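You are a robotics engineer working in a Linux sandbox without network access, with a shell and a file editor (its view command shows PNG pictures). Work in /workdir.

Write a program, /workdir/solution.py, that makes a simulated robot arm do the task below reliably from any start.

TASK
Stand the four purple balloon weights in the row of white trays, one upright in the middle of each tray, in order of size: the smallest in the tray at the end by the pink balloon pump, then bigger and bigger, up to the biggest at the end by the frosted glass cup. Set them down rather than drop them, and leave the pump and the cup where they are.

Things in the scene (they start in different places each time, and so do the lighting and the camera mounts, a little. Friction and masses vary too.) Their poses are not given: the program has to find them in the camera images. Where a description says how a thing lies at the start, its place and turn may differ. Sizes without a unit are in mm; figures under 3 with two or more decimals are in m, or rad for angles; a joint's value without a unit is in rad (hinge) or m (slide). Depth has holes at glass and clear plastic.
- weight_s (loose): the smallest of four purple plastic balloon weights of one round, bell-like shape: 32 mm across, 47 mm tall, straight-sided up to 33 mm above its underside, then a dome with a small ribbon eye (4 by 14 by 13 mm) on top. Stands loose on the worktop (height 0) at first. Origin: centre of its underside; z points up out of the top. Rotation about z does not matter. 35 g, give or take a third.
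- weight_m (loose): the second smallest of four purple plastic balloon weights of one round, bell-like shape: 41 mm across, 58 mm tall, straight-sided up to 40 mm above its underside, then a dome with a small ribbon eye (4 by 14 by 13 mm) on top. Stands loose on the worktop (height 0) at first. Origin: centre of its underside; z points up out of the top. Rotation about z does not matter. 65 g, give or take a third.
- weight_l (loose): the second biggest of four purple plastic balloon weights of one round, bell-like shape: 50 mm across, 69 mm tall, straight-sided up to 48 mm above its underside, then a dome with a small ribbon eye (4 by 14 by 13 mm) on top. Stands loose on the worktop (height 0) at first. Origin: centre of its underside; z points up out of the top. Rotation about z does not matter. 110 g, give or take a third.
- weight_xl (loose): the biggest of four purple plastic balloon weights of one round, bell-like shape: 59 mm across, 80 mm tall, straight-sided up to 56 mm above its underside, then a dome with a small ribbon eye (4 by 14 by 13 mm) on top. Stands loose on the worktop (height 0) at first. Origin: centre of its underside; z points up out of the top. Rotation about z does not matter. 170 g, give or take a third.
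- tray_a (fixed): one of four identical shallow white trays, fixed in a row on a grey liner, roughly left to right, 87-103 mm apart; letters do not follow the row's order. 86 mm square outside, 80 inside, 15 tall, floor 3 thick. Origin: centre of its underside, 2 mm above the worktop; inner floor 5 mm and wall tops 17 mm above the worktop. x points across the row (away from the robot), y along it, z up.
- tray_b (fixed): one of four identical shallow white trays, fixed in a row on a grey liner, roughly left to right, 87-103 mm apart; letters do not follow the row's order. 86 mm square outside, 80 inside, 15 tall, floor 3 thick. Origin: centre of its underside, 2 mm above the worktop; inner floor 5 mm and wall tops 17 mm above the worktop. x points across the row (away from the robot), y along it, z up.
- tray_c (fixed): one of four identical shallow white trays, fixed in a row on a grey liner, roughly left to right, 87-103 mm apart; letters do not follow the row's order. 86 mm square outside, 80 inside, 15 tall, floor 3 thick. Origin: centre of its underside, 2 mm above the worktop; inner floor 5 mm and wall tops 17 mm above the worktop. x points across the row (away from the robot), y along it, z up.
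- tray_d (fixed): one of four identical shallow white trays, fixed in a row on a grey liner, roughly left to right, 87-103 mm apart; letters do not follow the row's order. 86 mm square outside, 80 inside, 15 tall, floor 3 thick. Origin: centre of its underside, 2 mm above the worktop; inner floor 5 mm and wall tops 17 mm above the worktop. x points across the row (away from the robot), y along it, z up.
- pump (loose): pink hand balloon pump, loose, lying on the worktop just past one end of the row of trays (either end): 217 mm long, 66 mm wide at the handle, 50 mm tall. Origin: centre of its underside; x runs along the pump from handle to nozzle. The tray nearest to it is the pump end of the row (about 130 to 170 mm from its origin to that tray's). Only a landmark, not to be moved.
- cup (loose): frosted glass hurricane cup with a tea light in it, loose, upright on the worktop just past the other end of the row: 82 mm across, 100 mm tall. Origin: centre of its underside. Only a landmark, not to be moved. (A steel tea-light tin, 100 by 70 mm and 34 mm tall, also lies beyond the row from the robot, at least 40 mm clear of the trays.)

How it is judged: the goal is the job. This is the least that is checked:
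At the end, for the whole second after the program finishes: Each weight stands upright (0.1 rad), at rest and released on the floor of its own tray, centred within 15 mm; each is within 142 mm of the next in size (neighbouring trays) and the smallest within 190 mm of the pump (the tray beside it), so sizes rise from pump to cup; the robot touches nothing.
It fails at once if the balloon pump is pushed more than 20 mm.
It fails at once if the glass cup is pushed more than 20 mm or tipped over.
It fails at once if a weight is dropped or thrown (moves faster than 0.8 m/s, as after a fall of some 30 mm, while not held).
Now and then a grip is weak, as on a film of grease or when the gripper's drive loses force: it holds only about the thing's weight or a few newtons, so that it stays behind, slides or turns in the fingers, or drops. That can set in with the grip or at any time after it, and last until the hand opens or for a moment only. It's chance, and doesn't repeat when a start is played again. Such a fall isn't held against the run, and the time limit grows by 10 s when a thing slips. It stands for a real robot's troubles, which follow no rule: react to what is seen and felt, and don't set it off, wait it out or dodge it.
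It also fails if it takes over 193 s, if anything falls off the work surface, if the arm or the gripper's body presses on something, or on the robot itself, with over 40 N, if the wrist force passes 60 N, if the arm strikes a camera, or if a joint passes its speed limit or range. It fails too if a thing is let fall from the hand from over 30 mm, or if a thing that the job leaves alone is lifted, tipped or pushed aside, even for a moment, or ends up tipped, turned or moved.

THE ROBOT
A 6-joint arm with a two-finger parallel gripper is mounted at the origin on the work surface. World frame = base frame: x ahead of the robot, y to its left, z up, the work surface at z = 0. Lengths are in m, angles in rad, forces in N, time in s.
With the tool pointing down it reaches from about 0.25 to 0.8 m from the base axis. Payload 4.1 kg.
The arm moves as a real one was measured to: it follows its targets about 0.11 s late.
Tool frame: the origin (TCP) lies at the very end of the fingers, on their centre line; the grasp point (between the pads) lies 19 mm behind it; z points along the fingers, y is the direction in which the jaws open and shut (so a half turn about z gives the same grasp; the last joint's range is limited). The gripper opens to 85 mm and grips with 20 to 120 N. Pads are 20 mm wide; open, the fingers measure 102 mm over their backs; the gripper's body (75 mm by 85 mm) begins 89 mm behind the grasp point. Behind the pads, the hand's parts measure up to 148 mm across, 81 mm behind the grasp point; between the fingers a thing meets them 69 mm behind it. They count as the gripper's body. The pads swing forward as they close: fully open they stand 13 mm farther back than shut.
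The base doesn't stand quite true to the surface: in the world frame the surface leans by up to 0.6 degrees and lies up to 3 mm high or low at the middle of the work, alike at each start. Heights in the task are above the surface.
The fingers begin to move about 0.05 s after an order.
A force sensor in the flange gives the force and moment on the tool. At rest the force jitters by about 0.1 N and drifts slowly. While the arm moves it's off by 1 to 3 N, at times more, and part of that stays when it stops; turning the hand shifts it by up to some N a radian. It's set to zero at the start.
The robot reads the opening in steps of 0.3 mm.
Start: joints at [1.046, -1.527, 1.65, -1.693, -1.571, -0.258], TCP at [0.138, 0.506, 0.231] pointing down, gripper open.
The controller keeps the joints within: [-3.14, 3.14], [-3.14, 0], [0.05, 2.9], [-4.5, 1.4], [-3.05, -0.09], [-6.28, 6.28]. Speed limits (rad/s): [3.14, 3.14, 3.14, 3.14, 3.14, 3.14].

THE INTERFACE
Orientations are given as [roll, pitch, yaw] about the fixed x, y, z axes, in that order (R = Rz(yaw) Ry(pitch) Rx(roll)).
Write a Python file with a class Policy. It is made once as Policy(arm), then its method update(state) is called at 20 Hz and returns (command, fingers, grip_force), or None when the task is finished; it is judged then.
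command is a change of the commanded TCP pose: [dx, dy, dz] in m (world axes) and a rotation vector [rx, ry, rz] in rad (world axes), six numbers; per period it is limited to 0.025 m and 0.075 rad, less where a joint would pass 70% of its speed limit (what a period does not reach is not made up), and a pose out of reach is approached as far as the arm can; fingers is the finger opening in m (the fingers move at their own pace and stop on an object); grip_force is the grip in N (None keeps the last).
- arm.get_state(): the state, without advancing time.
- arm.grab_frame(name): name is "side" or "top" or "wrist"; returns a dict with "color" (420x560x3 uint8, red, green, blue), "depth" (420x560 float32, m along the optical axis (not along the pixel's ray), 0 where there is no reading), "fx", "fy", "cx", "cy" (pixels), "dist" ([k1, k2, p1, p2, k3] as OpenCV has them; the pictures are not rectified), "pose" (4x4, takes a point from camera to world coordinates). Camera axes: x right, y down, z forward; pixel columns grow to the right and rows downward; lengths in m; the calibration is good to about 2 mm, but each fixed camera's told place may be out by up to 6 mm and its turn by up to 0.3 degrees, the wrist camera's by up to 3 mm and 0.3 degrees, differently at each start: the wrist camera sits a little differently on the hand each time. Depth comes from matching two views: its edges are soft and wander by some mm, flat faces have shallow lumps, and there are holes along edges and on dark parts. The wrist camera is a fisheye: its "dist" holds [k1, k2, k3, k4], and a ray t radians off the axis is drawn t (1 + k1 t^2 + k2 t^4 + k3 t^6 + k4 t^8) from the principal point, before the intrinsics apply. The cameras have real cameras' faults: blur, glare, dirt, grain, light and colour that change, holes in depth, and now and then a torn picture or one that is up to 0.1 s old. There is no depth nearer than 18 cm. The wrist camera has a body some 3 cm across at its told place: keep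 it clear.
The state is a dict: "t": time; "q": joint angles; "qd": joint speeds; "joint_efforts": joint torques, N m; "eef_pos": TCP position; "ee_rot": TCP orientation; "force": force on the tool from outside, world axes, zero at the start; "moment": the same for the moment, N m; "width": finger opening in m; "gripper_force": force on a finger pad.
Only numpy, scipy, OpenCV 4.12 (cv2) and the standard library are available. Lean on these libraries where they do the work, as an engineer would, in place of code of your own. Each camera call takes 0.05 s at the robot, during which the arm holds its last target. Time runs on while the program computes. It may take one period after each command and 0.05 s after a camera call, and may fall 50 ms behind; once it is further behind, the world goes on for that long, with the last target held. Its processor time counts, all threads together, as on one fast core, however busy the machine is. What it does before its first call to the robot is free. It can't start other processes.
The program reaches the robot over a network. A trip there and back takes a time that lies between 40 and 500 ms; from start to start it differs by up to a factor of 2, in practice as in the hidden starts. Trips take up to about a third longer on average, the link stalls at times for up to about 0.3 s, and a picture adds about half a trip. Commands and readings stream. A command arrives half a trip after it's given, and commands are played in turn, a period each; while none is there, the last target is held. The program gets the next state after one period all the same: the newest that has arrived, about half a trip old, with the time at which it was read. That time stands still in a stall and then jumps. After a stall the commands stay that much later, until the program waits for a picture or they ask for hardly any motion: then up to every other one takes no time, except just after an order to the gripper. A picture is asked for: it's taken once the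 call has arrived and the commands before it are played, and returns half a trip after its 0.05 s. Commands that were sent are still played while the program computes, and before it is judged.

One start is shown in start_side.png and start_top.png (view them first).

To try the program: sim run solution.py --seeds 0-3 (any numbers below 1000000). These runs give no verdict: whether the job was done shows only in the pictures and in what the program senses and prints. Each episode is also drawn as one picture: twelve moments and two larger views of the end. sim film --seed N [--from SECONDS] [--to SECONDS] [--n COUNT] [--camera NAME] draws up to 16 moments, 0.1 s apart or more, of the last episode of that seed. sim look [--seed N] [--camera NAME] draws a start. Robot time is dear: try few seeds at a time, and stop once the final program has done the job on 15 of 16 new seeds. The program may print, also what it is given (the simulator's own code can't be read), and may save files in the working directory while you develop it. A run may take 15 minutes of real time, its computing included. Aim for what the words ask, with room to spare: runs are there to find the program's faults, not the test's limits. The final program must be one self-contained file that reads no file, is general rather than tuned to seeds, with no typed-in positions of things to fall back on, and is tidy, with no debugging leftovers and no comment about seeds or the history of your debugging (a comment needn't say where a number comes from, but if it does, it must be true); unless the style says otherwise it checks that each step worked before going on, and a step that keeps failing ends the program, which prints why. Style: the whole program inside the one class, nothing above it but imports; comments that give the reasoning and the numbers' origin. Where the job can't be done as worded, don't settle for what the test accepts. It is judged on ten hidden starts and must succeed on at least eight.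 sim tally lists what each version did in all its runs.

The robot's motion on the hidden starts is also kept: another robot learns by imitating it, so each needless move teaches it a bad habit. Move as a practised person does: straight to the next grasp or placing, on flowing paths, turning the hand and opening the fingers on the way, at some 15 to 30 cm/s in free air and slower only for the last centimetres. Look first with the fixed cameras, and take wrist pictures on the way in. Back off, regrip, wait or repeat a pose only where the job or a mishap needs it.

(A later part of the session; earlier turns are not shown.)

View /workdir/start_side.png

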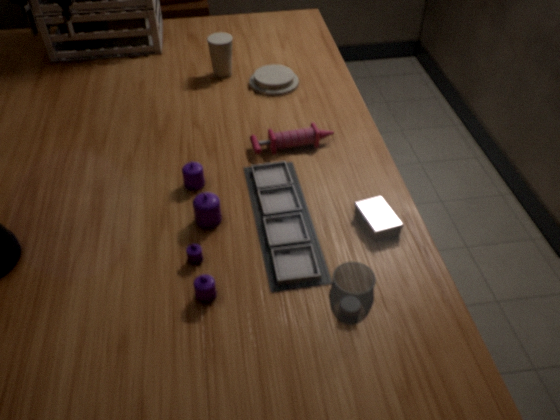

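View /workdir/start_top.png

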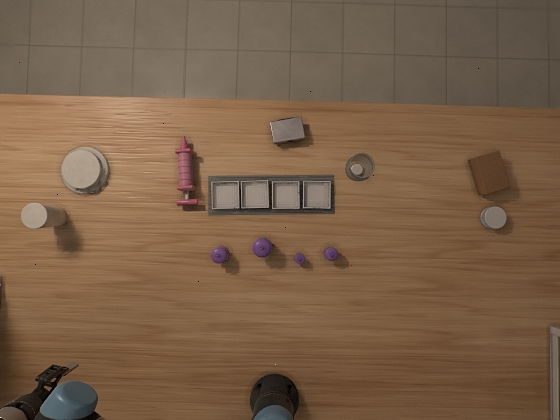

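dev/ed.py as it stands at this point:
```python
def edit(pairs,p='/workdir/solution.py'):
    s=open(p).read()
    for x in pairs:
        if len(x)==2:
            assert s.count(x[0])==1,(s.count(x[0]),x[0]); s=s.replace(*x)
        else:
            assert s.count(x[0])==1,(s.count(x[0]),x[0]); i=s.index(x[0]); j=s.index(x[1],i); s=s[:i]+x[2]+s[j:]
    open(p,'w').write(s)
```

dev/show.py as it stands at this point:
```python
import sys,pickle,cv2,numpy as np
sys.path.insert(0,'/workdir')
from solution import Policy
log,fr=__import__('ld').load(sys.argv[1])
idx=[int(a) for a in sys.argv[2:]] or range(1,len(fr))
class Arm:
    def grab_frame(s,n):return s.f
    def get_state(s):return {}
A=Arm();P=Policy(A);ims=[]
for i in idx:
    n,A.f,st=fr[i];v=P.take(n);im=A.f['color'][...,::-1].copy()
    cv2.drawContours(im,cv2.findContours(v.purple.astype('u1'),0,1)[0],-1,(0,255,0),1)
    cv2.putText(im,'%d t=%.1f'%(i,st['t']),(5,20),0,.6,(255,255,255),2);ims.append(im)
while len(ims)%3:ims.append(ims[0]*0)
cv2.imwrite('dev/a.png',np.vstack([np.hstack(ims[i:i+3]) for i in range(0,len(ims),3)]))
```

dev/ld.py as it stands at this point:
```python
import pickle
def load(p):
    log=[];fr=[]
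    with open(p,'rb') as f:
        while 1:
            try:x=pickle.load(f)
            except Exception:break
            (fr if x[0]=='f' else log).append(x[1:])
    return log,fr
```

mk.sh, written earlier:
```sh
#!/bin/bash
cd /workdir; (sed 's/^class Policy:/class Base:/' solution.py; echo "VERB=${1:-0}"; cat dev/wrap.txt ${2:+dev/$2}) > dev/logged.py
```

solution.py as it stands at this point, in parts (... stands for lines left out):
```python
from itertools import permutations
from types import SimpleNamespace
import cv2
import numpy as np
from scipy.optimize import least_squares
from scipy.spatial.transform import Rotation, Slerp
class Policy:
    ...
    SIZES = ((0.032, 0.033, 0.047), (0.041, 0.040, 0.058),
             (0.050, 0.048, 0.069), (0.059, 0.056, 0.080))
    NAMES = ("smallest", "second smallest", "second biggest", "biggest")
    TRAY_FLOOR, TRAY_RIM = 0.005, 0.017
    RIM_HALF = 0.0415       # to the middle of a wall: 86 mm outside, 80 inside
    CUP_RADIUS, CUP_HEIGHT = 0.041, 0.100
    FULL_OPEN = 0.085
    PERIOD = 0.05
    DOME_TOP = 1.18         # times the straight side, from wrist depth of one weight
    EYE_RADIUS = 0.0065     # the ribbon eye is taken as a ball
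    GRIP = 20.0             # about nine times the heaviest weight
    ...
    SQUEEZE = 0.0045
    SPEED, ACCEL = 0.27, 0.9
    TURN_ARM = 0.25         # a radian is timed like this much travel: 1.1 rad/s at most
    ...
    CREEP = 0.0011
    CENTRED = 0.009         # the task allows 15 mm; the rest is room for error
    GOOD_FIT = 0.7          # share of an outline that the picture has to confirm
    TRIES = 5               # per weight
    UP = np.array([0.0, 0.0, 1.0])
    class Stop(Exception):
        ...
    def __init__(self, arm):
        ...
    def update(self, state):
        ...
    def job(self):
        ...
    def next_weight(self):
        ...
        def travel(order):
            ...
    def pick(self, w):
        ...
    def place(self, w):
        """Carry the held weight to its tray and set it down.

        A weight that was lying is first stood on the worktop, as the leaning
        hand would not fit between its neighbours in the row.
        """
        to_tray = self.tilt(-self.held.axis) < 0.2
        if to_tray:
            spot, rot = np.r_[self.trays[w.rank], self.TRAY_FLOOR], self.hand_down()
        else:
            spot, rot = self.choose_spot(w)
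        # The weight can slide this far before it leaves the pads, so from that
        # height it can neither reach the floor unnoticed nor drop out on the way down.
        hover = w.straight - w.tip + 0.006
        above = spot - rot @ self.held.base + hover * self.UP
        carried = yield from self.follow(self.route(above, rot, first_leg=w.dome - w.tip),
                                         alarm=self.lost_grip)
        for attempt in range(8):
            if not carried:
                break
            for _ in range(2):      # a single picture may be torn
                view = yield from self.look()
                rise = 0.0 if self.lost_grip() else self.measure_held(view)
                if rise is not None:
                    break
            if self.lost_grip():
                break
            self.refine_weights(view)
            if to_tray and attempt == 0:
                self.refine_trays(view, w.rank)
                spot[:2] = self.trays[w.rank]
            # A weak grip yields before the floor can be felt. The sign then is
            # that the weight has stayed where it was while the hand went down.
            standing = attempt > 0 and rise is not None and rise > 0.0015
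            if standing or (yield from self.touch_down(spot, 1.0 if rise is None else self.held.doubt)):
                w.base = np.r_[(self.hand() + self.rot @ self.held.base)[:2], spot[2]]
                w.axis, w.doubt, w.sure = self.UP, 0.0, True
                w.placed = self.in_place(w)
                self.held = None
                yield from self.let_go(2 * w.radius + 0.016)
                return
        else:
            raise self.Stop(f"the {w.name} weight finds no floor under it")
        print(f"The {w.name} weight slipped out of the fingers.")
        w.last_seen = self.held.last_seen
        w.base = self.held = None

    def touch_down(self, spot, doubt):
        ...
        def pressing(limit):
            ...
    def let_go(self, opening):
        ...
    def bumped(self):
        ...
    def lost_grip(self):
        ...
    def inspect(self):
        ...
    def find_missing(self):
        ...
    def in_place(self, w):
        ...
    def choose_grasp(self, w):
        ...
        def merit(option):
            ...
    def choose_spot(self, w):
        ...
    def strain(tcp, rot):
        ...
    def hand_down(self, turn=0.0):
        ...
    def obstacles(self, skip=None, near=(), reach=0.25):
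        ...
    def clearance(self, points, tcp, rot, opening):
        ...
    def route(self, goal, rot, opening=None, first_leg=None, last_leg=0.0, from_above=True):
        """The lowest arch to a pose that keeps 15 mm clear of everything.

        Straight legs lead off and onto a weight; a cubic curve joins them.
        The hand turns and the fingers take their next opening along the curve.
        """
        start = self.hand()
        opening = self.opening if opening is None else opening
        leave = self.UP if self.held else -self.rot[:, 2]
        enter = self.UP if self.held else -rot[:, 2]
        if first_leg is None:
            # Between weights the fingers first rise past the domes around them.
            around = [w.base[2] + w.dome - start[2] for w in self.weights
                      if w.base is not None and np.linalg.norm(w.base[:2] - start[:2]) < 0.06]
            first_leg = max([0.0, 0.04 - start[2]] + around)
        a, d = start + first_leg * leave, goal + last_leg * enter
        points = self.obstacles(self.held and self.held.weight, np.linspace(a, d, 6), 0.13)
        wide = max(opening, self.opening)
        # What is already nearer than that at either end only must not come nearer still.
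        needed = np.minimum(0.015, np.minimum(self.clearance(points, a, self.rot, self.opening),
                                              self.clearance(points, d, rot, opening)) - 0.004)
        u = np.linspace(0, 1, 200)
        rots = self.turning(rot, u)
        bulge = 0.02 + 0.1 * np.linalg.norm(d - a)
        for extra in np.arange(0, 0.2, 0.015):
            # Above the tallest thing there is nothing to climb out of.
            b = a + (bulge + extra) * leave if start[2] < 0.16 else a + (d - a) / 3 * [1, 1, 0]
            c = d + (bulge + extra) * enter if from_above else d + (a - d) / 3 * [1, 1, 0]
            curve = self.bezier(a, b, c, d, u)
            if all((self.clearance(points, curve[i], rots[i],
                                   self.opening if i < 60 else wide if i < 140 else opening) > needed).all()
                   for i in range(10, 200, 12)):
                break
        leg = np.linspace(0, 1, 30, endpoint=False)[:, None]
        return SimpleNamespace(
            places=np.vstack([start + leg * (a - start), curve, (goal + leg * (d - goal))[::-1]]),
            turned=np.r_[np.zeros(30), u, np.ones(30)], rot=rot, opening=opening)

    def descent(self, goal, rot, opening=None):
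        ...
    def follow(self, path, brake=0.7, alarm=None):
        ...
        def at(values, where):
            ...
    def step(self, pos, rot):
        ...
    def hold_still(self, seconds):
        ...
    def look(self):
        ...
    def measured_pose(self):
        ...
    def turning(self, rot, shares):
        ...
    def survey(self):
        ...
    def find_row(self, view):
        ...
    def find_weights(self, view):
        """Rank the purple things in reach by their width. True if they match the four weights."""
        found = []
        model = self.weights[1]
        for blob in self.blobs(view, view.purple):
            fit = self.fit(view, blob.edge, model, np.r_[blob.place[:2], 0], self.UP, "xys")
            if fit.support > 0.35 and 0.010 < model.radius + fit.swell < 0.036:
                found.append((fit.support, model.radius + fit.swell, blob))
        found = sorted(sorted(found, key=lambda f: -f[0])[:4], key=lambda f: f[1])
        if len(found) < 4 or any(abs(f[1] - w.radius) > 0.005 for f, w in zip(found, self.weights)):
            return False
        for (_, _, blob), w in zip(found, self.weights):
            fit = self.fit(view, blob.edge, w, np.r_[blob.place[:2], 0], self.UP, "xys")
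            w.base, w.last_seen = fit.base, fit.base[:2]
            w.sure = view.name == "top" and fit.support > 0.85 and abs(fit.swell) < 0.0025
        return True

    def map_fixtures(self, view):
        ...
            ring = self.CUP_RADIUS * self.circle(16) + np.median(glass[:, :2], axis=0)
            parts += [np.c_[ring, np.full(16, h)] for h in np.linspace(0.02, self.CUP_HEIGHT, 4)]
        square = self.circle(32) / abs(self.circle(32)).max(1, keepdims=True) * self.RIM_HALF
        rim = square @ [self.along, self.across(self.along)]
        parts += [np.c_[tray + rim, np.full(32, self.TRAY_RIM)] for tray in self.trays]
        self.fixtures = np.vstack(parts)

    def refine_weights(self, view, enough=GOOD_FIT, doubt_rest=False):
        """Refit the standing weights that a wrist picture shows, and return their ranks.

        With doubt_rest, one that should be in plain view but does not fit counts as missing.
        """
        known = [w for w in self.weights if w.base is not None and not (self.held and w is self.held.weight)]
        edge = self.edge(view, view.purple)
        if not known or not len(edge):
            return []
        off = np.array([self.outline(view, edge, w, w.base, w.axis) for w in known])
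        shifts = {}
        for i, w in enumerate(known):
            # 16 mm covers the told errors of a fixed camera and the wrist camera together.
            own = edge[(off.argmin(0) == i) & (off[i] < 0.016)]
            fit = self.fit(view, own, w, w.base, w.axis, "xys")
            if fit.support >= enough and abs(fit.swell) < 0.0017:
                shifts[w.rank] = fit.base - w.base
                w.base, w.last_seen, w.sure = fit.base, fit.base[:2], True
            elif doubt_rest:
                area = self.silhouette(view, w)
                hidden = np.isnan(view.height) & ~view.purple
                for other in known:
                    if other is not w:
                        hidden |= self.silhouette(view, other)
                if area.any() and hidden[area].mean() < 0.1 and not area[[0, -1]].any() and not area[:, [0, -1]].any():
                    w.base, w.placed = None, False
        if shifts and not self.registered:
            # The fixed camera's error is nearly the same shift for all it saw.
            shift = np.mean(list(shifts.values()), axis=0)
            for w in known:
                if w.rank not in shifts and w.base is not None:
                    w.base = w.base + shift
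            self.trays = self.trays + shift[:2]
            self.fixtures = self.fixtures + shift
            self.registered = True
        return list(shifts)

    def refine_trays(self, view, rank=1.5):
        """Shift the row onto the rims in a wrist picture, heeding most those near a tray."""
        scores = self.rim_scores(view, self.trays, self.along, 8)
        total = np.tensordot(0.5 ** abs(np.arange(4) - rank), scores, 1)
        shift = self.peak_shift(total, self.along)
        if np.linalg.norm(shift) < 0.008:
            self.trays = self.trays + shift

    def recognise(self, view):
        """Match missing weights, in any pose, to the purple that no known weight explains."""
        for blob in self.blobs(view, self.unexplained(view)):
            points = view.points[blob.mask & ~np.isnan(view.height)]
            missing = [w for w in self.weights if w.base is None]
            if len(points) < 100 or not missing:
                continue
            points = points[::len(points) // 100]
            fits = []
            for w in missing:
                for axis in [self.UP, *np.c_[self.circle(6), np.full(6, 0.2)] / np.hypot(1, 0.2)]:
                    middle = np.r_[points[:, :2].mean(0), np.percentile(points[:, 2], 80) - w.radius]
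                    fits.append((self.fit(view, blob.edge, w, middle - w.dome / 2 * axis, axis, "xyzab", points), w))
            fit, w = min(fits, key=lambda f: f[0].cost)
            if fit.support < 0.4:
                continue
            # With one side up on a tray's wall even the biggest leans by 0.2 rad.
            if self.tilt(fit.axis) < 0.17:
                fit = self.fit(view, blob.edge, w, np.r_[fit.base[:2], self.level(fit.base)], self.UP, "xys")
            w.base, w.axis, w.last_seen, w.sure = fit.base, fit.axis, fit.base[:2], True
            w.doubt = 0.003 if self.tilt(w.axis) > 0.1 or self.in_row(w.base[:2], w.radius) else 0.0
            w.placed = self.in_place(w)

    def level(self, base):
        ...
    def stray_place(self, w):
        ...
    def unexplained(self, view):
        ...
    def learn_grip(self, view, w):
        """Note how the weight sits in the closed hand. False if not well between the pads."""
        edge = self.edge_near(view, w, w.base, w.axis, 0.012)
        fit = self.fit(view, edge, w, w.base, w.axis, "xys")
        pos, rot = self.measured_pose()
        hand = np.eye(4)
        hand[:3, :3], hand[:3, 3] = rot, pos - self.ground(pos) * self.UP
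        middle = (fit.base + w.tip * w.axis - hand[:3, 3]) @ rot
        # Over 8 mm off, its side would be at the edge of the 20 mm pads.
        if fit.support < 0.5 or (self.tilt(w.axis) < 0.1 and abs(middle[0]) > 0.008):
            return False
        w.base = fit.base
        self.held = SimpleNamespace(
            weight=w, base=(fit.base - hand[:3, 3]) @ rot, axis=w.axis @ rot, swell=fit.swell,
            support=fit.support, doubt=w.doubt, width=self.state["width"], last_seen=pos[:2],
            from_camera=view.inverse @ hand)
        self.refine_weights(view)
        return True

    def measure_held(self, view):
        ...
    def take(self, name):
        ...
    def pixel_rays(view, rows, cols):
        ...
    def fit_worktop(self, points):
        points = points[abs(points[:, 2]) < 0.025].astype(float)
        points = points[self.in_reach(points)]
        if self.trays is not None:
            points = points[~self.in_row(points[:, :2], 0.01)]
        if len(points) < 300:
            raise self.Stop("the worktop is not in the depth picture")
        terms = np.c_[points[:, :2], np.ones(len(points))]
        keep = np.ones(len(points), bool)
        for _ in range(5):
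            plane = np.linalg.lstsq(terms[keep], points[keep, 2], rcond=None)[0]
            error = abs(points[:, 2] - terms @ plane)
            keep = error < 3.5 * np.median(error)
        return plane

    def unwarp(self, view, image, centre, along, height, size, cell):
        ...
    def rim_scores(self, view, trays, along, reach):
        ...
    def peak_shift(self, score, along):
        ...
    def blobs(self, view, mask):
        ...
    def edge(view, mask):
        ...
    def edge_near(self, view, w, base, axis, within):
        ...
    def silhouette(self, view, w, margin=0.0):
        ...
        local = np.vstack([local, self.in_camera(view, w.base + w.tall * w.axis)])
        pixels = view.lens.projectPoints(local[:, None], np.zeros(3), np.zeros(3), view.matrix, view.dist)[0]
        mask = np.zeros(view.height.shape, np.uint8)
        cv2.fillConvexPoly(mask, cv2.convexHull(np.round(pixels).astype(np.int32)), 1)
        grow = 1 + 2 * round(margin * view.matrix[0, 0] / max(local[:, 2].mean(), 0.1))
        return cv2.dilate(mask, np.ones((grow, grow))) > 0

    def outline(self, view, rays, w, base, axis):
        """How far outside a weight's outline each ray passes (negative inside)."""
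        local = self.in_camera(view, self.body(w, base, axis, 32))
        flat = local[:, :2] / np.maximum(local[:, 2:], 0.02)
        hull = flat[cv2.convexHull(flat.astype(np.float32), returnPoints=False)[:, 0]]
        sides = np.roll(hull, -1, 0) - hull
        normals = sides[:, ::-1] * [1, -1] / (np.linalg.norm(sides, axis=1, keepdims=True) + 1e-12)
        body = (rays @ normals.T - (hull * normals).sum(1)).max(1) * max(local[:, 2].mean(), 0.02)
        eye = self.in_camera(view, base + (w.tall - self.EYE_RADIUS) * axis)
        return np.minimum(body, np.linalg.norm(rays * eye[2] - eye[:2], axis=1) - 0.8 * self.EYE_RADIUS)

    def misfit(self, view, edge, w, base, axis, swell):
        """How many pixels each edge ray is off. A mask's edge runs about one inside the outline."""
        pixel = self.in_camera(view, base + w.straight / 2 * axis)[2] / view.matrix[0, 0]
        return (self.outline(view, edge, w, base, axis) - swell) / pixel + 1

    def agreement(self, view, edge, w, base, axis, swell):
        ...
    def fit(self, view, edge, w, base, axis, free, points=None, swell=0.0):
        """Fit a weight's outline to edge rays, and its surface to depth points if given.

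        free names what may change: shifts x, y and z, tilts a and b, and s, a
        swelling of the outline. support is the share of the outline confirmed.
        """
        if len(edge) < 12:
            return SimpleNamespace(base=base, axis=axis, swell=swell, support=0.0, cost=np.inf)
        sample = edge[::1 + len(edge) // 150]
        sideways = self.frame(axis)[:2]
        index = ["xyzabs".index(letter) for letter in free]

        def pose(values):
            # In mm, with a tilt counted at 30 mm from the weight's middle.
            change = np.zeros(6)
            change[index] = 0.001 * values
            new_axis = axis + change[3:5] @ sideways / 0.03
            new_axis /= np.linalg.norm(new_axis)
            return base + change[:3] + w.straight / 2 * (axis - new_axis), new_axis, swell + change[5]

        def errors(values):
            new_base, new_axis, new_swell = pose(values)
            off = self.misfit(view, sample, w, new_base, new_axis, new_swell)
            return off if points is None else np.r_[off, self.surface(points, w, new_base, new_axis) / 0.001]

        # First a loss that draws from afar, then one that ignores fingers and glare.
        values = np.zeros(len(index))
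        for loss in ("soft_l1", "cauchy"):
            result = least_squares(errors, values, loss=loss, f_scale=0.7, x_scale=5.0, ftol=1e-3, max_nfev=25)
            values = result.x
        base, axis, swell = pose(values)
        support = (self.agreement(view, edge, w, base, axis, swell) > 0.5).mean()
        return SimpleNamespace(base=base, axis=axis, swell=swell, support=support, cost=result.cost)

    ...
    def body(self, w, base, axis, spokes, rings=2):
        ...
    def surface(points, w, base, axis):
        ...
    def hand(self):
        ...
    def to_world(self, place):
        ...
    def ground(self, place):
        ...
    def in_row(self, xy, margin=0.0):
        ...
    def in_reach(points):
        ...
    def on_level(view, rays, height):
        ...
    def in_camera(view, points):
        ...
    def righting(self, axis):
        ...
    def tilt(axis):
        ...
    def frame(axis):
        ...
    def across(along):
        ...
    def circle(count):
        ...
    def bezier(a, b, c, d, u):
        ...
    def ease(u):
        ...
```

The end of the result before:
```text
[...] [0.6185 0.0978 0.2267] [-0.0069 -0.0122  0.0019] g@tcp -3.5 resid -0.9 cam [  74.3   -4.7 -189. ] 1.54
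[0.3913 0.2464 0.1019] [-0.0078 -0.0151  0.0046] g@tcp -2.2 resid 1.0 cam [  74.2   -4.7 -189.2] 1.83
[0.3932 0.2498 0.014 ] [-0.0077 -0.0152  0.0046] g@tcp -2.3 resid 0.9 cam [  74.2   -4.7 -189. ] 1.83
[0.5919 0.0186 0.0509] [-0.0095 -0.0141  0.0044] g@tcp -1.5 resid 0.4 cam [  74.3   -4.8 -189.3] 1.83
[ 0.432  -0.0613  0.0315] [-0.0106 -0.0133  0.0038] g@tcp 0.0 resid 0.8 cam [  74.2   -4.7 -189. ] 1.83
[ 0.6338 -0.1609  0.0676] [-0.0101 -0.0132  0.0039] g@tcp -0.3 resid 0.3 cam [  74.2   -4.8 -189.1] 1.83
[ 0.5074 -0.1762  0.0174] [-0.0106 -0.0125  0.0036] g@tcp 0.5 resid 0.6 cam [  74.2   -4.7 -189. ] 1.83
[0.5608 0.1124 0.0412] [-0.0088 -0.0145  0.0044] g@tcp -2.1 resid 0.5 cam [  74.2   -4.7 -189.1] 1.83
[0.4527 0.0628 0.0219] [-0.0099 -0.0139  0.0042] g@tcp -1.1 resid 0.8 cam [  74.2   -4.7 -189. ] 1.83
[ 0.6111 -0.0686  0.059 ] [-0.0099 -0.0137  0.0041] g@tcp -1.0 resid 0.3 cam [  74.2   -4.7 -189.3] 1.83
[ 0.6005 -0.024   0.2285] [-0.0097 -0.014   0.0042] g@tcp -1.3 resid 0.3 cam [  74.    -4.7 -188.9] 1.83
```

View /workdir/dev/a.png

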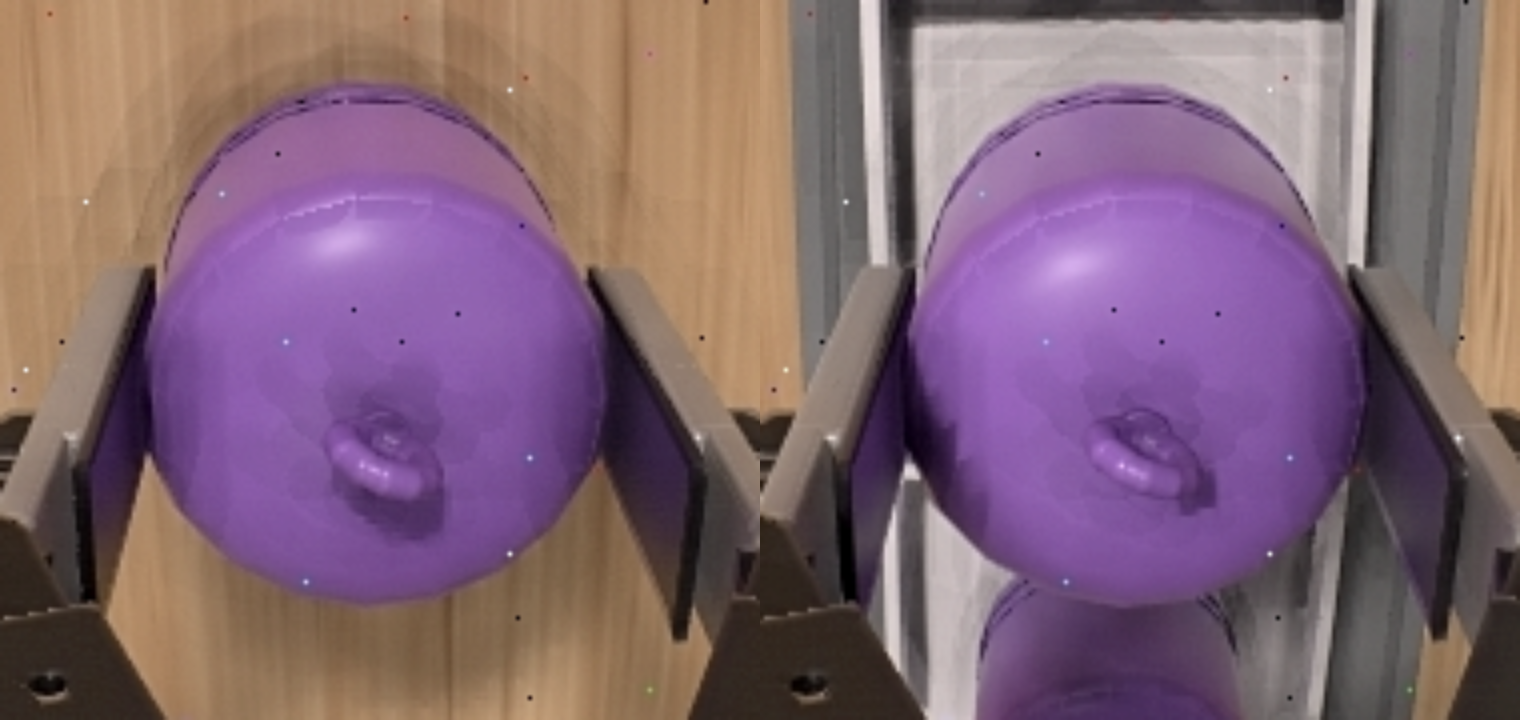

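```bash
cd /workdir/dev; python3 - <<'E'
from ed import edit
edit([
("            around = [w.base[2]","            first_leg = max([0.0",'''            around = [(self.TRAY_RIM + w.tall if w.base is None else w.base[2] + w.dome) - start[2]
                      for w in self.weights if np.linalg.norm(w.last_seen - start[:2]) < 0.06]
'''),
("                w.axis, w.doubt, w.sure = self.UP, 0.0, True\n","                w.axis, w.last_seen, w.doubt, w.sure = self.UP, w.base[:2], 0.0, True\n"),
("                    w.base = w.base + shift\n","                    w.base, w.last_seen = w.base + shift, w.last_seen + shift[:2]\n"),
("TRIES = 5 ","TRIES = 6 "),
("        w.base = fit.base\n        self.held","        w.base, w.last_seen = fit.base, fit.base[:2]\n        self.held"),
])
E
sed -i "s/s.say('  held',r,/s.say('  held',r and round(r*1000,2),/; s/,f.support) for f in s.fits/,round(f.support,2)) for f in s.fits/; s/round(s.held.swell\*1000,2),s.held.support)/round(s.held.swell*1000,2),round(s.held.support,2))/" wrap.txt
cat > mishap.txt <<'E'

Logged=Policy
class Policy(Logged):
    PLAN=__PLAN__
    def place(s,w):
        if not hasattr(s,'hit'): s.hit=[]; s.rng=np.random.default_rng(int(s.trays[0,0]*1e5))
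        if w.rank in s.hit: 
            yield from super().place(w); return
        kind=s.PLAN[len(s.hit)]; s.hit.append(w.rank); s.say('== MISHAP',kind,'rank',w.rank)
        if kind=='topple':
            spot,_=s.choose_spot(w); turn=s.rng.uniform(-1.2,1.2); sg=s.rng.choice([-1,1])
            r=s.hand_down(turn); r=Rotation.from_rotvec(sg*0.95*r[:,1]).as_matrix()@r
            low=(s.body(w,r@s.held.base,r@s.held.axis,24))[:,2].min()
            yield from s.follow(s.route(np.r_[spot[:2],max(-low+.002,.014)],r,first_leg=.04,last_leg=.01),brake=.3)
        elif kind=='wall':
            a=s.rng.choice([-1,1]); off=a*s.across(s.along)*(.0415-s.rng.uniform(.2,.7)*w.radius)
            r=s.hand_down(np.pi/2 if 0 else 0)
            yield from s.follow(s.route(np.r_[s.trays[w.rank]+off,.026]-r@s.held.base,r,first_leg=.03),brake=.3)
        elif kind=='stay':
            o=s.opening; s.opening=2*w.radius+.001; yield from s.hold_still(.1)
            for i,c in enumerate(super().place(w)):
                if i==8: s.opening=o
                yield c
            return
        elif kind=='slide':
            o=s.opening; s.opening=2*w.radius+.001; yield from s.hold_still(.1)
            yield from s.follow(s.descent(s.hand()+s.rng.uniform(.004,.016)*s.UP,s.rot)); yield from s.hold_still(.1)
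            s.opening=o; yield from s.hold_still(.2)
            yield from super().place(w); return
        else:
            yield from super().place(w); return
        yield from s.hold_still(.2); yield from s.let_go(.085)
        w.last_seen=s.pos[:2].copy(); w.base=s.held=None
E
cat > mm.sh <<'E'
#!/bin/bash
cd /workdir; sed "s/__PLAN__/'$1'.split(',')/" dev/mishap.txt > dev/m.txt; dev/mk.sh 0 m.txt; cp dev/logged.py dev/staged.py
E
chmod +x mm.sh; ./mm.sh stay,slide,topple,wall; cd ..; sim run dev/staged.py --seeds 6-7
```

```text
seed 6: ran (69.82 s, 1.55 s of it while the program computed)
  peaks (forces smoothed over 0.04 s; joint_speed as a share of its limit): {'wrist_N': 12.57, 'joint_speed': 0.36}
  printed:
    /workdir/dev/r_120362.pkl
      5.24 grip 3 True w 57.6 (array([ 0.3,  2.2, 30.5]), -0.65, 0.62)
      5.24 == MISHAP stay rank 3
      5.69   grip force fell 2.9658044392522243 0.05911 [0.3648 0.2136 0.0296]
    The biggest weight slipped out of the fingers.
      8.26 recognise [(3, array([0.3665, 0.2131, 0.    ]), array([0., 0., 1.]), False)]
     10.67 grip 3 True w 57.6 (array([ 0.8,  2.2, 30.4]), -0.56, 0.54)
     13.53   held -0.45 [(-0.45, 0.75)] cam lag 0.2
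     14.88   touch True err 0.04 mm took 1.36 F 7.8
     17.68 grip 0 True w 30.1 (array([ 1.9,  1.8, 17.2]), -0.35, 0.83)
     17.68 == MISHAP slide rank 0
     18.18   grip force fell 0.0 0.032382 [ 0.4472 -0.1298  0.0185]
    The smallest weight has moved 7 mm in the fingers.
     21.26   held -6.93 [(-6.93, 0.83)] cam lag 0.3
     22.82   touch True err 0.56 mm took 1.57 F 5.6
     25.52 grip 2 True w 48.3 (array([ 1.1,  2.2, 23.1]), -0.69, 0.75)
     25.52 == MISHAP topple rank 2
     30.52 recognise [(2, array([0.4625, 0.1577, 0.0246]), array([ 0.5954,  0.8033, -0.0103]), False)]
     31.48 recognise [(2, array([0.4628, 0.1574, 0.0248]), array([ 0.5785,  0.8154, -0.0209]), False)]
     34.51 grip 2 True w 48.3 (array([-16.1,   2.6,   4.5]), -0.74, 0.58)
     37.50   held 1.34 [(1.34, 0.67)] cam lag 0.1
     40.62   touch True err -0.82 mm took 3.12 F 5.9
     43.59 grip 2 True w 48.6 (array([ 2. ,  2. , 20.9]), -0.7, 0.71)
     45.80   held 0.53 [(0.53, 0.71)] cam lag 0.5
     47.12   touch True err -0.01 mm took 1.32 F 6.9
     50.52 grip 1 True w 39.3 (array([ 2.3,  1.6, 18.3]), -0.21, 0.83)
     50.52 == MISHAP wall rank 1
     55.19 recognise [(1, array([0.6018, 0.1282, 0.0105]), array([-0.361 ,  0.0577,  0.9308]), False)]
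     56.34 recognise [(1, array([0.6016, 0.1285, 0.0107]), array([-0.3552,  0.0488,  0.9335]), False)]
     59.77 grip 1 True w 39.6 (array([ 1.5,  2.4, 14.2]), 0.03, 0.75)
     62.62   held -0.14 [(-0.14, 0.79)] cam lag 0.2
     66.09   touch True err -1.48 mm took 3.47 F 4.8
     68.23 inspect True [[2.2, 0.8], [0.9, 0.8], [0.8, -0.8], [-0.7, 0.1]]
    Done: all four weights were seen standing in their trays.
seed 7: ran (31.63 s, 0.75 s of it while the program computed)
  peaks (forces smoothed over 0.04 s; joint_speed as a share of its limit): {'wrist_N': 11.08, 'joint_speed': 0.33}
  printed:
    /workdir/dev/r_120060.pkl
      5.72 grip 2 True w 48.6 (array([ 0.8,  0.8, 22.5]), -0.46, 0.75)
      5.72 == MISHAP stay rank 2
      6.12   grip force fell 0.0007706091082049227 0.050372 [0.4368 0.1087 0.0204]
    The second biggest weight slipped out of the fingers.
      8.38 recognise [(2, array([0.4375, 0.1083, 0.    ]), array([0., 0., 1.]), False)]
     10.63 grip 2 True w 48.6 (array([ 1.2,  0.8, 22.2]), -0.51, 0.75)
     13.53   held -0.4 [(-0.4, 0.83)] cam lag 0.3
     14.79   touch True err 0.05 mm took 1.27 F 4.9
     17.57 grip 0 True w 30.1 (array([ 0.1,  0.7, 16.1]), -0.55, 0.88)
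     17.57 == MISHAP slide rank 0
     18.07   grip force fell 0.0 0.032639 [ 0.5    -0.0289  0.0147]
    The smallest weight has moved 8 mm in the fingers.
     20.68   held -7.82 [(-7.82, 0.75)] cam lag 0.1
     22.30   touch True err 0.35 mm took 1.62 F 5.3
     24.87 grip 3 True w 57.6 (array([-0.4,  0.9, 31. ]), -0.5, 0.71)
     24.87 == MISHAP topple rank 3
    Traceback (most recent call last):
      File "/workdir/dev/staged.py", line 1035, in update
        try: r=super().update(st)
               ~~~~~~~~~~~~~~^^^^
      File "/workdir/dev/staged.py", line 82, in update
        return next(self.steps), self.opening, self.GRIP
               ~~~~^^^^^^^^^^^^
      File "/workdir/dev/staged.py", line 96, in job
        yield from self.find_missing()
      File "/workdir/dev/staged.py", line 287, in find_missing
        self.refine_weights(view, doubt_rest=True)
        ~~~~~~~~~~~~~~~~~~~^^^^^^^^^^^^^^^^^^^^^^^
      File "/workdir/dev/staged.py", line 1042, in refine_weights
        b=[None if w.base is None else w.base.copy() for w in s.weights]; r=super().refine_weights(view,**k)
                                                                            ~~~~~~~~~~~~~~~~~~~~~~^^^^^^^^^^
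      File "/workdir/dev/staged.py", line 626, in refine_weights
        hidden |= self.silhouette(view, other)
                  ~~~~~~~~~~~~~~~^^^^^^^^^^^^^
      File "/workdir/dev/staged.py", line 865, in silhouette
        local = self.in_camera(view, self.body(w, w.base, w.axis, 16))
                                     ~~~~~~~~~^^^^^^^^^^^^^^^^^^^^^^^
      File "/workdir/dev/staged.py", line 941, in body
        return (base + radii[:, None, None] * ring + heights[:, None, None] * axis).reshape(-1, 3)
                ~~~~~^~~~~~~~~~~~~~~~~~~~~~~~~~~~~
    TypeError: unsupported operand type(s) for +: 'NoneType' and 'float'
seed 6 drawn, picture: /workdir/pics/film_18_6.png
seed 7 drawn, picture: /workdir/pics/film_18_7.png
2 run
```

```bash
cd /workdir; wc -l solution.py; python3 dev/show.py dev/r_120362.pkl 2 4 5 9 11 12; mv dev/a.png dev/b.png; n=$(cd dev; python3 -c "from ld import load;print(len(load('r_120060.pkl')[1])-1)"); python3 dev/show.py dev/r_120060.pkl $n; mv dev/a.png dev/c.png;python3 dev/show.py dev/r_9890352.pkl 2 3 10;  python3 -c "
import cv2,numpy as np
cv2.imwrite('dev/a.png',np.vstack([cv2.imread('dev/%s.png'%c) for c in 'bca']))"
```

View /workdir/dev/a.png

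```text
1017 solution.py
```

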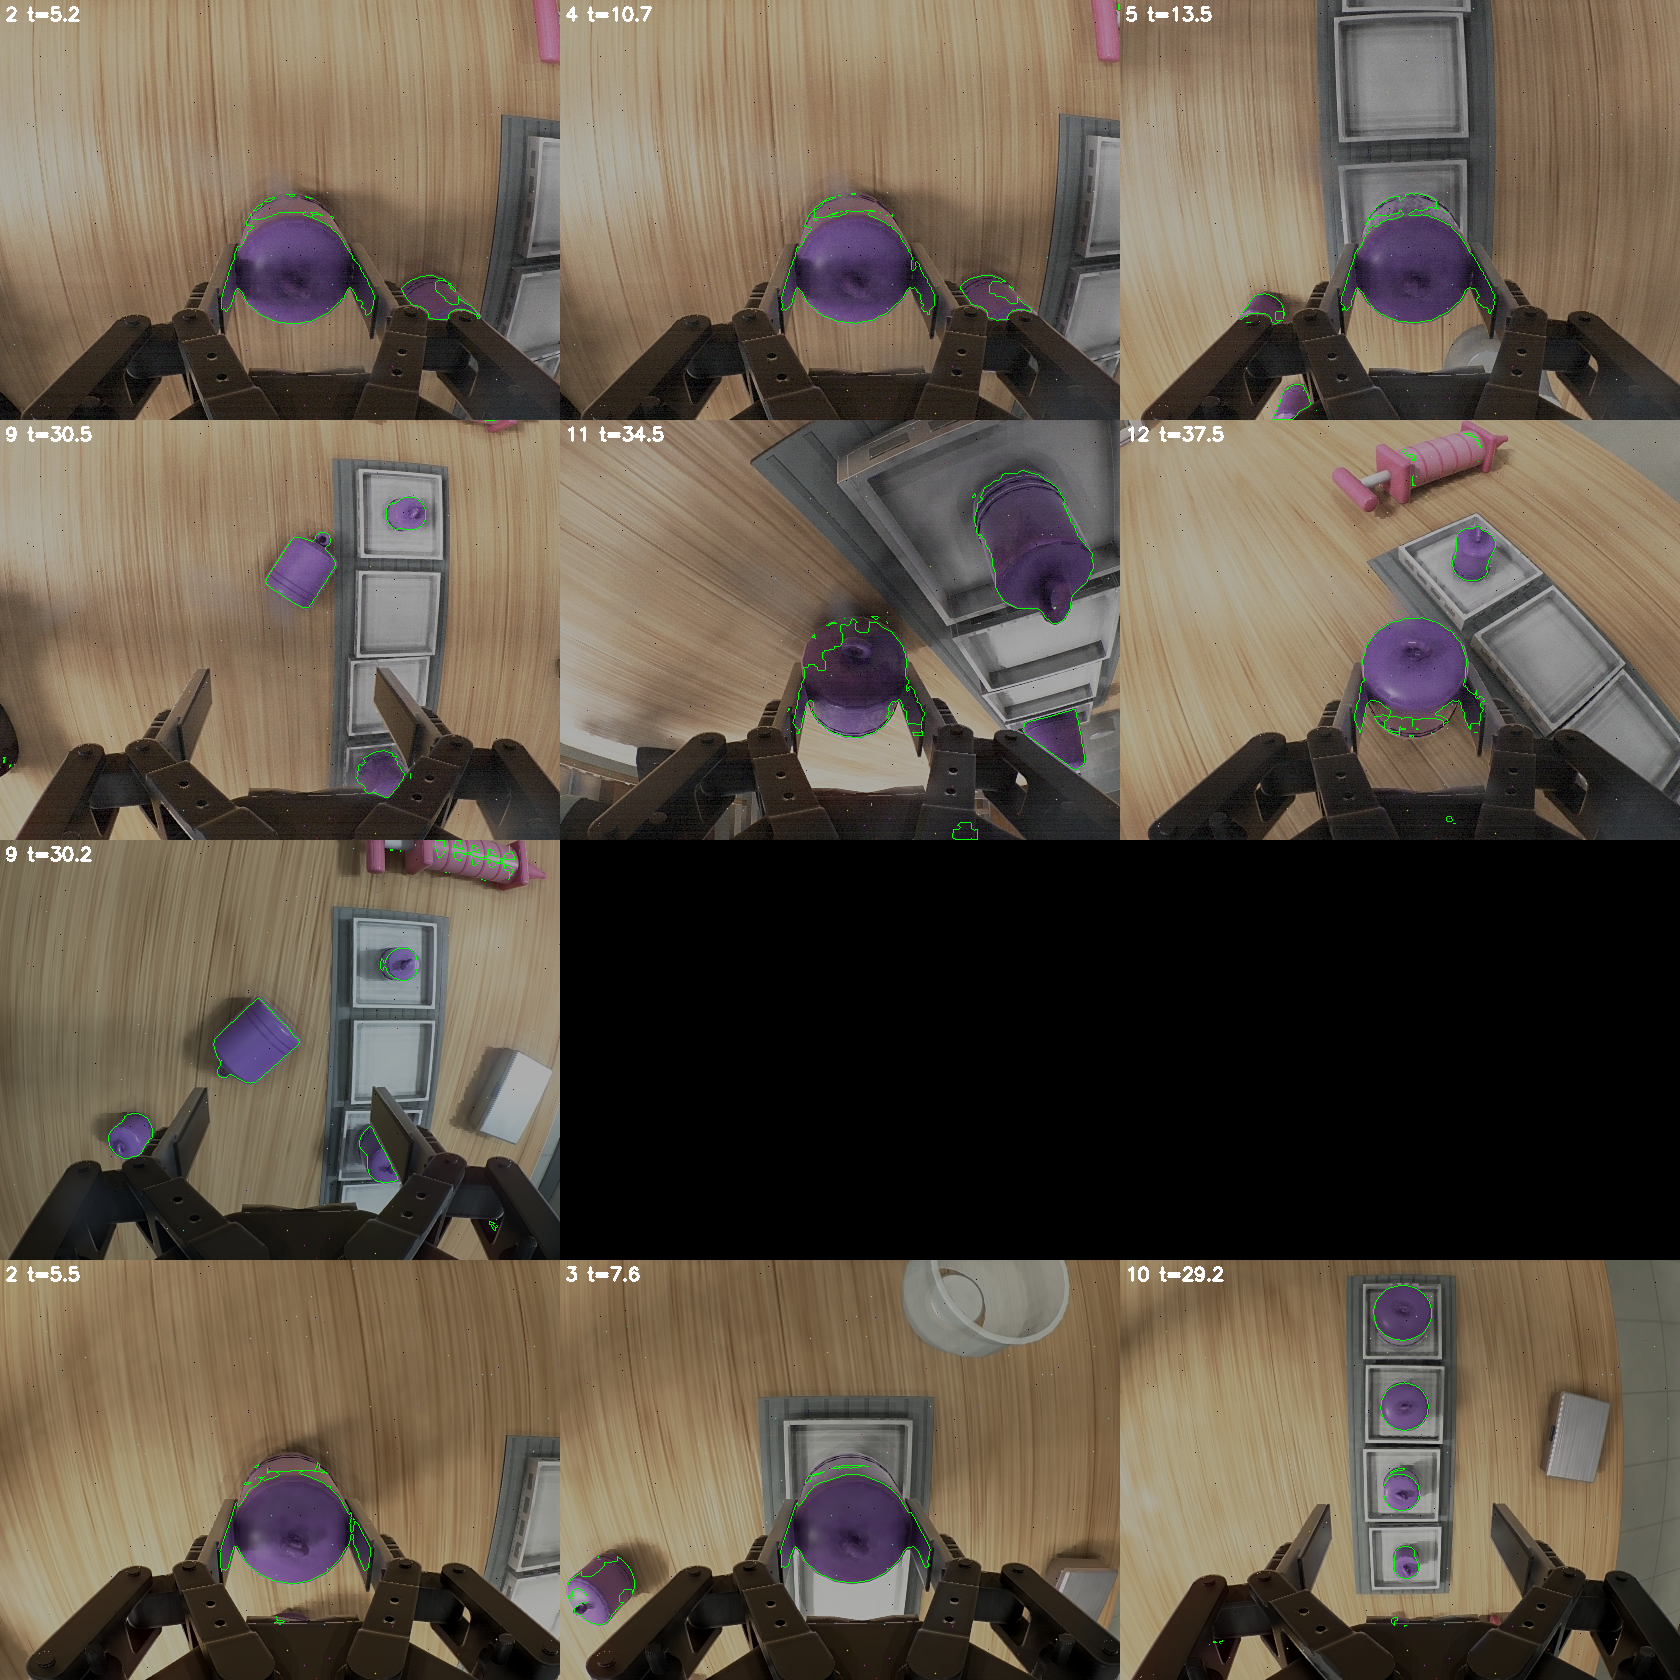

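```bash
cd /workdir/dev; python3 - <<'E'
from ed import edit
edit([
('''    def outline(self, view, rays, w, base, axis):
        """How far outside a weight's outline each ray passes (negative inside)."""
        local = self.in_camera(view, self.body(w, base, axis, 32))
''','''    def outline(self, view, rays, w, base, axis, dome_only=False):
        """How far outside a weight's outline each ray passes (negative inside)."""
        local = self.in_camera(view, self.body(w, base, axis, 32)[32 * dome_only:])
'''),
("        return (self.outline(view, edge, w, base, axis) - swell) / pixel + 1\n",'''        whole, dome = ((self.outline(view, edge, w, base, axis, only) - swell) / pixel + 1 for only in (False, True))
        # Seen at a glancing angle the straight side mirrors the floor, and the purple ends at the dome.
        return np.where(abs(dome) < abs(whole), dome, whole) if view.name == "wrist" else whole
'''),
("    def refine_weights","        if shifts and not self.registered",'''    def refine_weights(self, view, enough=GOOD_FIT):
        """Refit the known weights that a wrist picture shows, and return their ranks."""
        known = [w for w in self.weights if w.base is not None and not (self.held and w is self.held.weight)]
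        edge = self.edge(view, view.purple)
        if not known or not len(edge):
            return []
        off = np.array([self.outline(view, edge, w, w.base, w.axis) for w in known])
        shifts = {}
        for i, w in enumerate(known):
            # 16 mm covers the told errors of a fixed camera and the wrist camera together.
            own = edge[(off.argmin(0) == i) & (off[i] < 0.016)]
            fit = self.fit(view, own, w, w.base, w.axis, "xys")
            if fit.support >= enough and abs(fit.swell) < 0.0017:
                shifts[w.rank] = fit.base - w.base
                w.base, w.last_seen, w.sure = fit.base, fit.base[:2], True
'''),
("                if w.rank not in shifts and w.base is not None:","                if w.rank not in shifts:"),
("    def refine_trays",'''    def forget_disturbed(self, view):
        """Count as missing each weight that should be in plain view but does not fit."""
        seen = self.refine_weights(view, enough=0.55)
        areas = {w.rank: self.silhouette(view, w) for w in self.weights if w.base is not None}
        hidden = (np.isnan(view.height) & ~view.purple) | (sum(areas.values()) > 1)
        for rank, area in areas.items():
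            inside = 0 < area.sum() == area[1:-1, 1:-1].sum()
            if rank not in seen and inside and hidden[area].mean() < 0.1:
                self.weights[rank].base, self.weights[rank].placed = None, False

    def refine_trays'''),
("                self.refine_weights(view, doubt_rest=True)\n","                self.forget_disturbed(view)\n"),
("        for blob in self.blobs(view, self.unexplained(view)):\n            points","            # With one side up",'''        matches = []
        for blob in self.blobs(view, self.unexplained(view)):
            points = view.points[blob.mask & ~np.isnan(view.height)]
            if len(points) < 200:
                continue
            points = points[::len(points) // 100]
            for w in (w for w in self.weights if w.base is None):
                middle = np.r_[points[:, :2].mean(0), np.percentile(points[:, 2], 80) - w.radius]
                axes = [self.UP, *np.c_[self.circle(6), np.full(6, 0.2)] / np.hypot(1, 0.2)]
                fit = min((self.fit(view, blob.edge, w, middle - w.dome / 2 * axis, axis, "xyzab", points)
                           for axis in axes), key=lambda fit: fit.cost)
                if fit.support > 0.5 and np.median(abs(self.surface(points, w, fit.base, fit.axis))) < 0.003:
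                    matches.append((fit, w, blob))
        taken = []
        for fit, w, blob in sorted(matches, key=lambda match: match[0].cost):
            if w.base is not None or any(blob is other for other in taken):
                continue
            taken.append(blob)
'''),
("support=support, cost=result.cost)","support=support, cost=result.cost / len(result.fun))"),
("        if len(points) < 300:\n            raise","        if len(points) < 300:\n            if self.plane is not None:      # a leaning hand can bring the camera too near\n                return self.plane\n            raise"),
("        if fit.support < 0.5 or (self.tilt","        if fit.support < 0.4 or (self.tilt"),
])
E
cd ..; OMP_NUM_THREADS=1 python3 dev/ev.py dev/r_9*.pkl dev/old_seed1.pkl dev/r_120362.pkl | sed 's/\[g[^]]*\]//g'
```

```text
dev/r_9701523.pkl
  free [2] [(0, 0.33, -1.4), (1, 0.58, -1.0), (2, 1.0, -0.2), (3, 0.0, 0.0)]
  grip 2 True (0.75, -0.11) rise 0.01 [0.75] 0.103
  free [0, 1, 3] [(0, 1.0, 0.2), (1, 1.0, -0.1), (2, 0.0, 0.0), (3, 1.0, -0.5)]
  grip 1 True (0.92, 0.32) The second smallest weight has moved 4 mm in the fingers.
rise -3.21 [0.67, 0.88] 0.172
rise -0.36 [0.88] 0.104
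  grip 3 True (0.83, -0.28) rise -0.02 [0.79] 0.113
dev/r_9890109.pkl
  free [2] [(0, 0.33, -0.5), (1, 0.0, 0.0), (2, 1.0, -0.2), (3, 0.0, 0.0)]
  grip 2 True (0.75, -0.21) rise -0.29 [0.79] 0.087
  grip 1 True (0.71, -0.11) rise -0.03 [0.67] 0.104
  grip 0 True (0.75, -0.21) rise -0.22 [0.75] 0.101
  grip 3 True (0.83, -0.13) rise 0.61 [0.83] 0.118
  free [0, 1, 2, 3] [(0, 1.0, -0.5), (1, 0.96, -0.0), (2, 1.0, 0.1), (3, 1.0, -0.0)]
dev/r_9890310.pkl
  free [1] [(0, 0.0, 0.0), (1, 0.96, -0.1), (2, 0.0, 0.0), (3, 0.0, 0.0)]
  grip 1 True (0.83, -0.27) rise -0.09 [0.83] 0.106
  grip 3 True (0.79, -0.23) rise -0.16 [0.88] 0.102
  grip 0 True (0.79, -0.33) rise -0.13 [0.83] 0.099
  grip 2 True (0.83, -0.33) rise 0.31 [0.79] 0.107
  free [0, 1, 2, 3] [(0, 1.0, 0.6), (1, 1.0, 0.3), (2, 0.96, -0.1), (3, 0.96, -0.3)]
dev/r_9890316.pkl
  free [] [(0, 0.46, 1.8), (1, 0.0, 0.0), (2, 0.0, 0.0), (3, 0.0, 0.0)]
  grip 0 True (0.88, -0.15) rise -0.65 [0.92] 0.102
  grip 1 True (0.88, -0.11) rise -0.31 [0.92] 0.113
  grip 3 True (0.92, -0.22) rise -0.15 [0.88] 0.111
  free [] [(0, 0.0, 0.0), (1, 0.0, 0.0), (2, 0.46, 3.3), (3, 0.0, 0.0)]
  grip 2 True (0.92, -0.28) rise 0.17 [0.96] 0.110
  free [0, 1, 2, 3] [(0, 1.0, -0.7), (1, 0.96, -0.3), (2, 1.0, -0.0), (3, 1.0, -0.2)]
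dev/r_9890352.pkl
  free [3] [(0, 0.0, 0.0), (1, 0.0, 0.0), (2, 0.58, -1.7), (3, 1.0, -0.2)]
  grip 3 True (0.62, 0.88) The biggest weight has moved 6 mm in the fingers.
rise -2.85 [0.33, 0.75] 0.204
  grip 2 True (0.79, 0.73) rise -0.2 [0.54, 0.71] 0.219
  grip 0 True (0.75, 0.09) rise -0.33 [0.88] 0.105
  grip 1 True (0.75, 0.82) rise 0.08 [0.67] 0.108
  free [0, 1, 2, 3] [(0, 0.96, -1.0), (1, 0.83, -0.5), (2, 1.0, -0.3), (3, 1.0, -0.3)]
dev/old_seed1.pkl
  free [3] [(0, 0.58, 2.2), (1, 0.0, 0.0), (2, 0.0, 0.0), (3, 0.96, -0.0)]
  grip 3 True (0.88, -0.21) rise -0.26 [0.92] 0.111
  grip 1 True (0.83, -0.26) rise 0.11 [0.83] 0.109
  grip 0 True (0.79, 0.06) rise -0.5 [0.83] 0.097
  grip 2 True (0.88, -0.3) rise 0.43 [0.88] 0.115
  free [0, 1, 2, 3] [(0, 1.0, 0.5), (1, 1.0, 0.1), (2, 0.92, -0.3), (3, 0.92, -0.5)]
dev/r_120362.pkl
  free [3] [(0, 0.0, 0.0), (1, 0.0, 0.0), (2, 0.46, -0.9), (3, 1.0, -0.1)]
  grip 3 True (0.75, 0.57)   free [2, 3] [(0, 0.0, 0.0), (1, 0.0, 0.0), (2, 0.83, -0.2), (3, 1.0, -0.1)]
  grip 3 True (0.88, 0.11) rise -0.21 [0.88] 0.113
  grip 0 True (0.71, 0.33) The smallest weight has moved 7 mm in the fingers.
rise -7.37 [0.96] 0.112
  grip 2 True (0.83, -0.01)   free [] [(0, 0.0, 0.0), (1, 0.0, 0.0), (2, 0.38, -1.0), (3, 0.0, 0.0)]
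  free [] [(0, 0.0, 0.0), (1, 0.0, 0.0), (2, 0.38, -1.2), (3, 0.0, 0.0)]
  grip 2 True (0.42, 4.07)   grip 2 False None   grip 2 True (0.83, 0.18) rise 0.83 [0.75] 0.072
  grip 1 True (0.75, 0.19)   free [] [(0, 0.0, 0.0), (1, 0.0, 0.0), (2, 0.0, 0.0), (3, 0.0, 0.0)]
  free [] [(0, 0.0, 0.0), (1, 0.0, 0.0), (2, 0.0, 0.0), (3, 0.0, 0.0)]
  free [0, 1, 2, 3] [(0, 1.0, 0.3), (1, 1.0, 0.1), (2, 0.96, 0.0), (3, 0.96, -0.6)]
```

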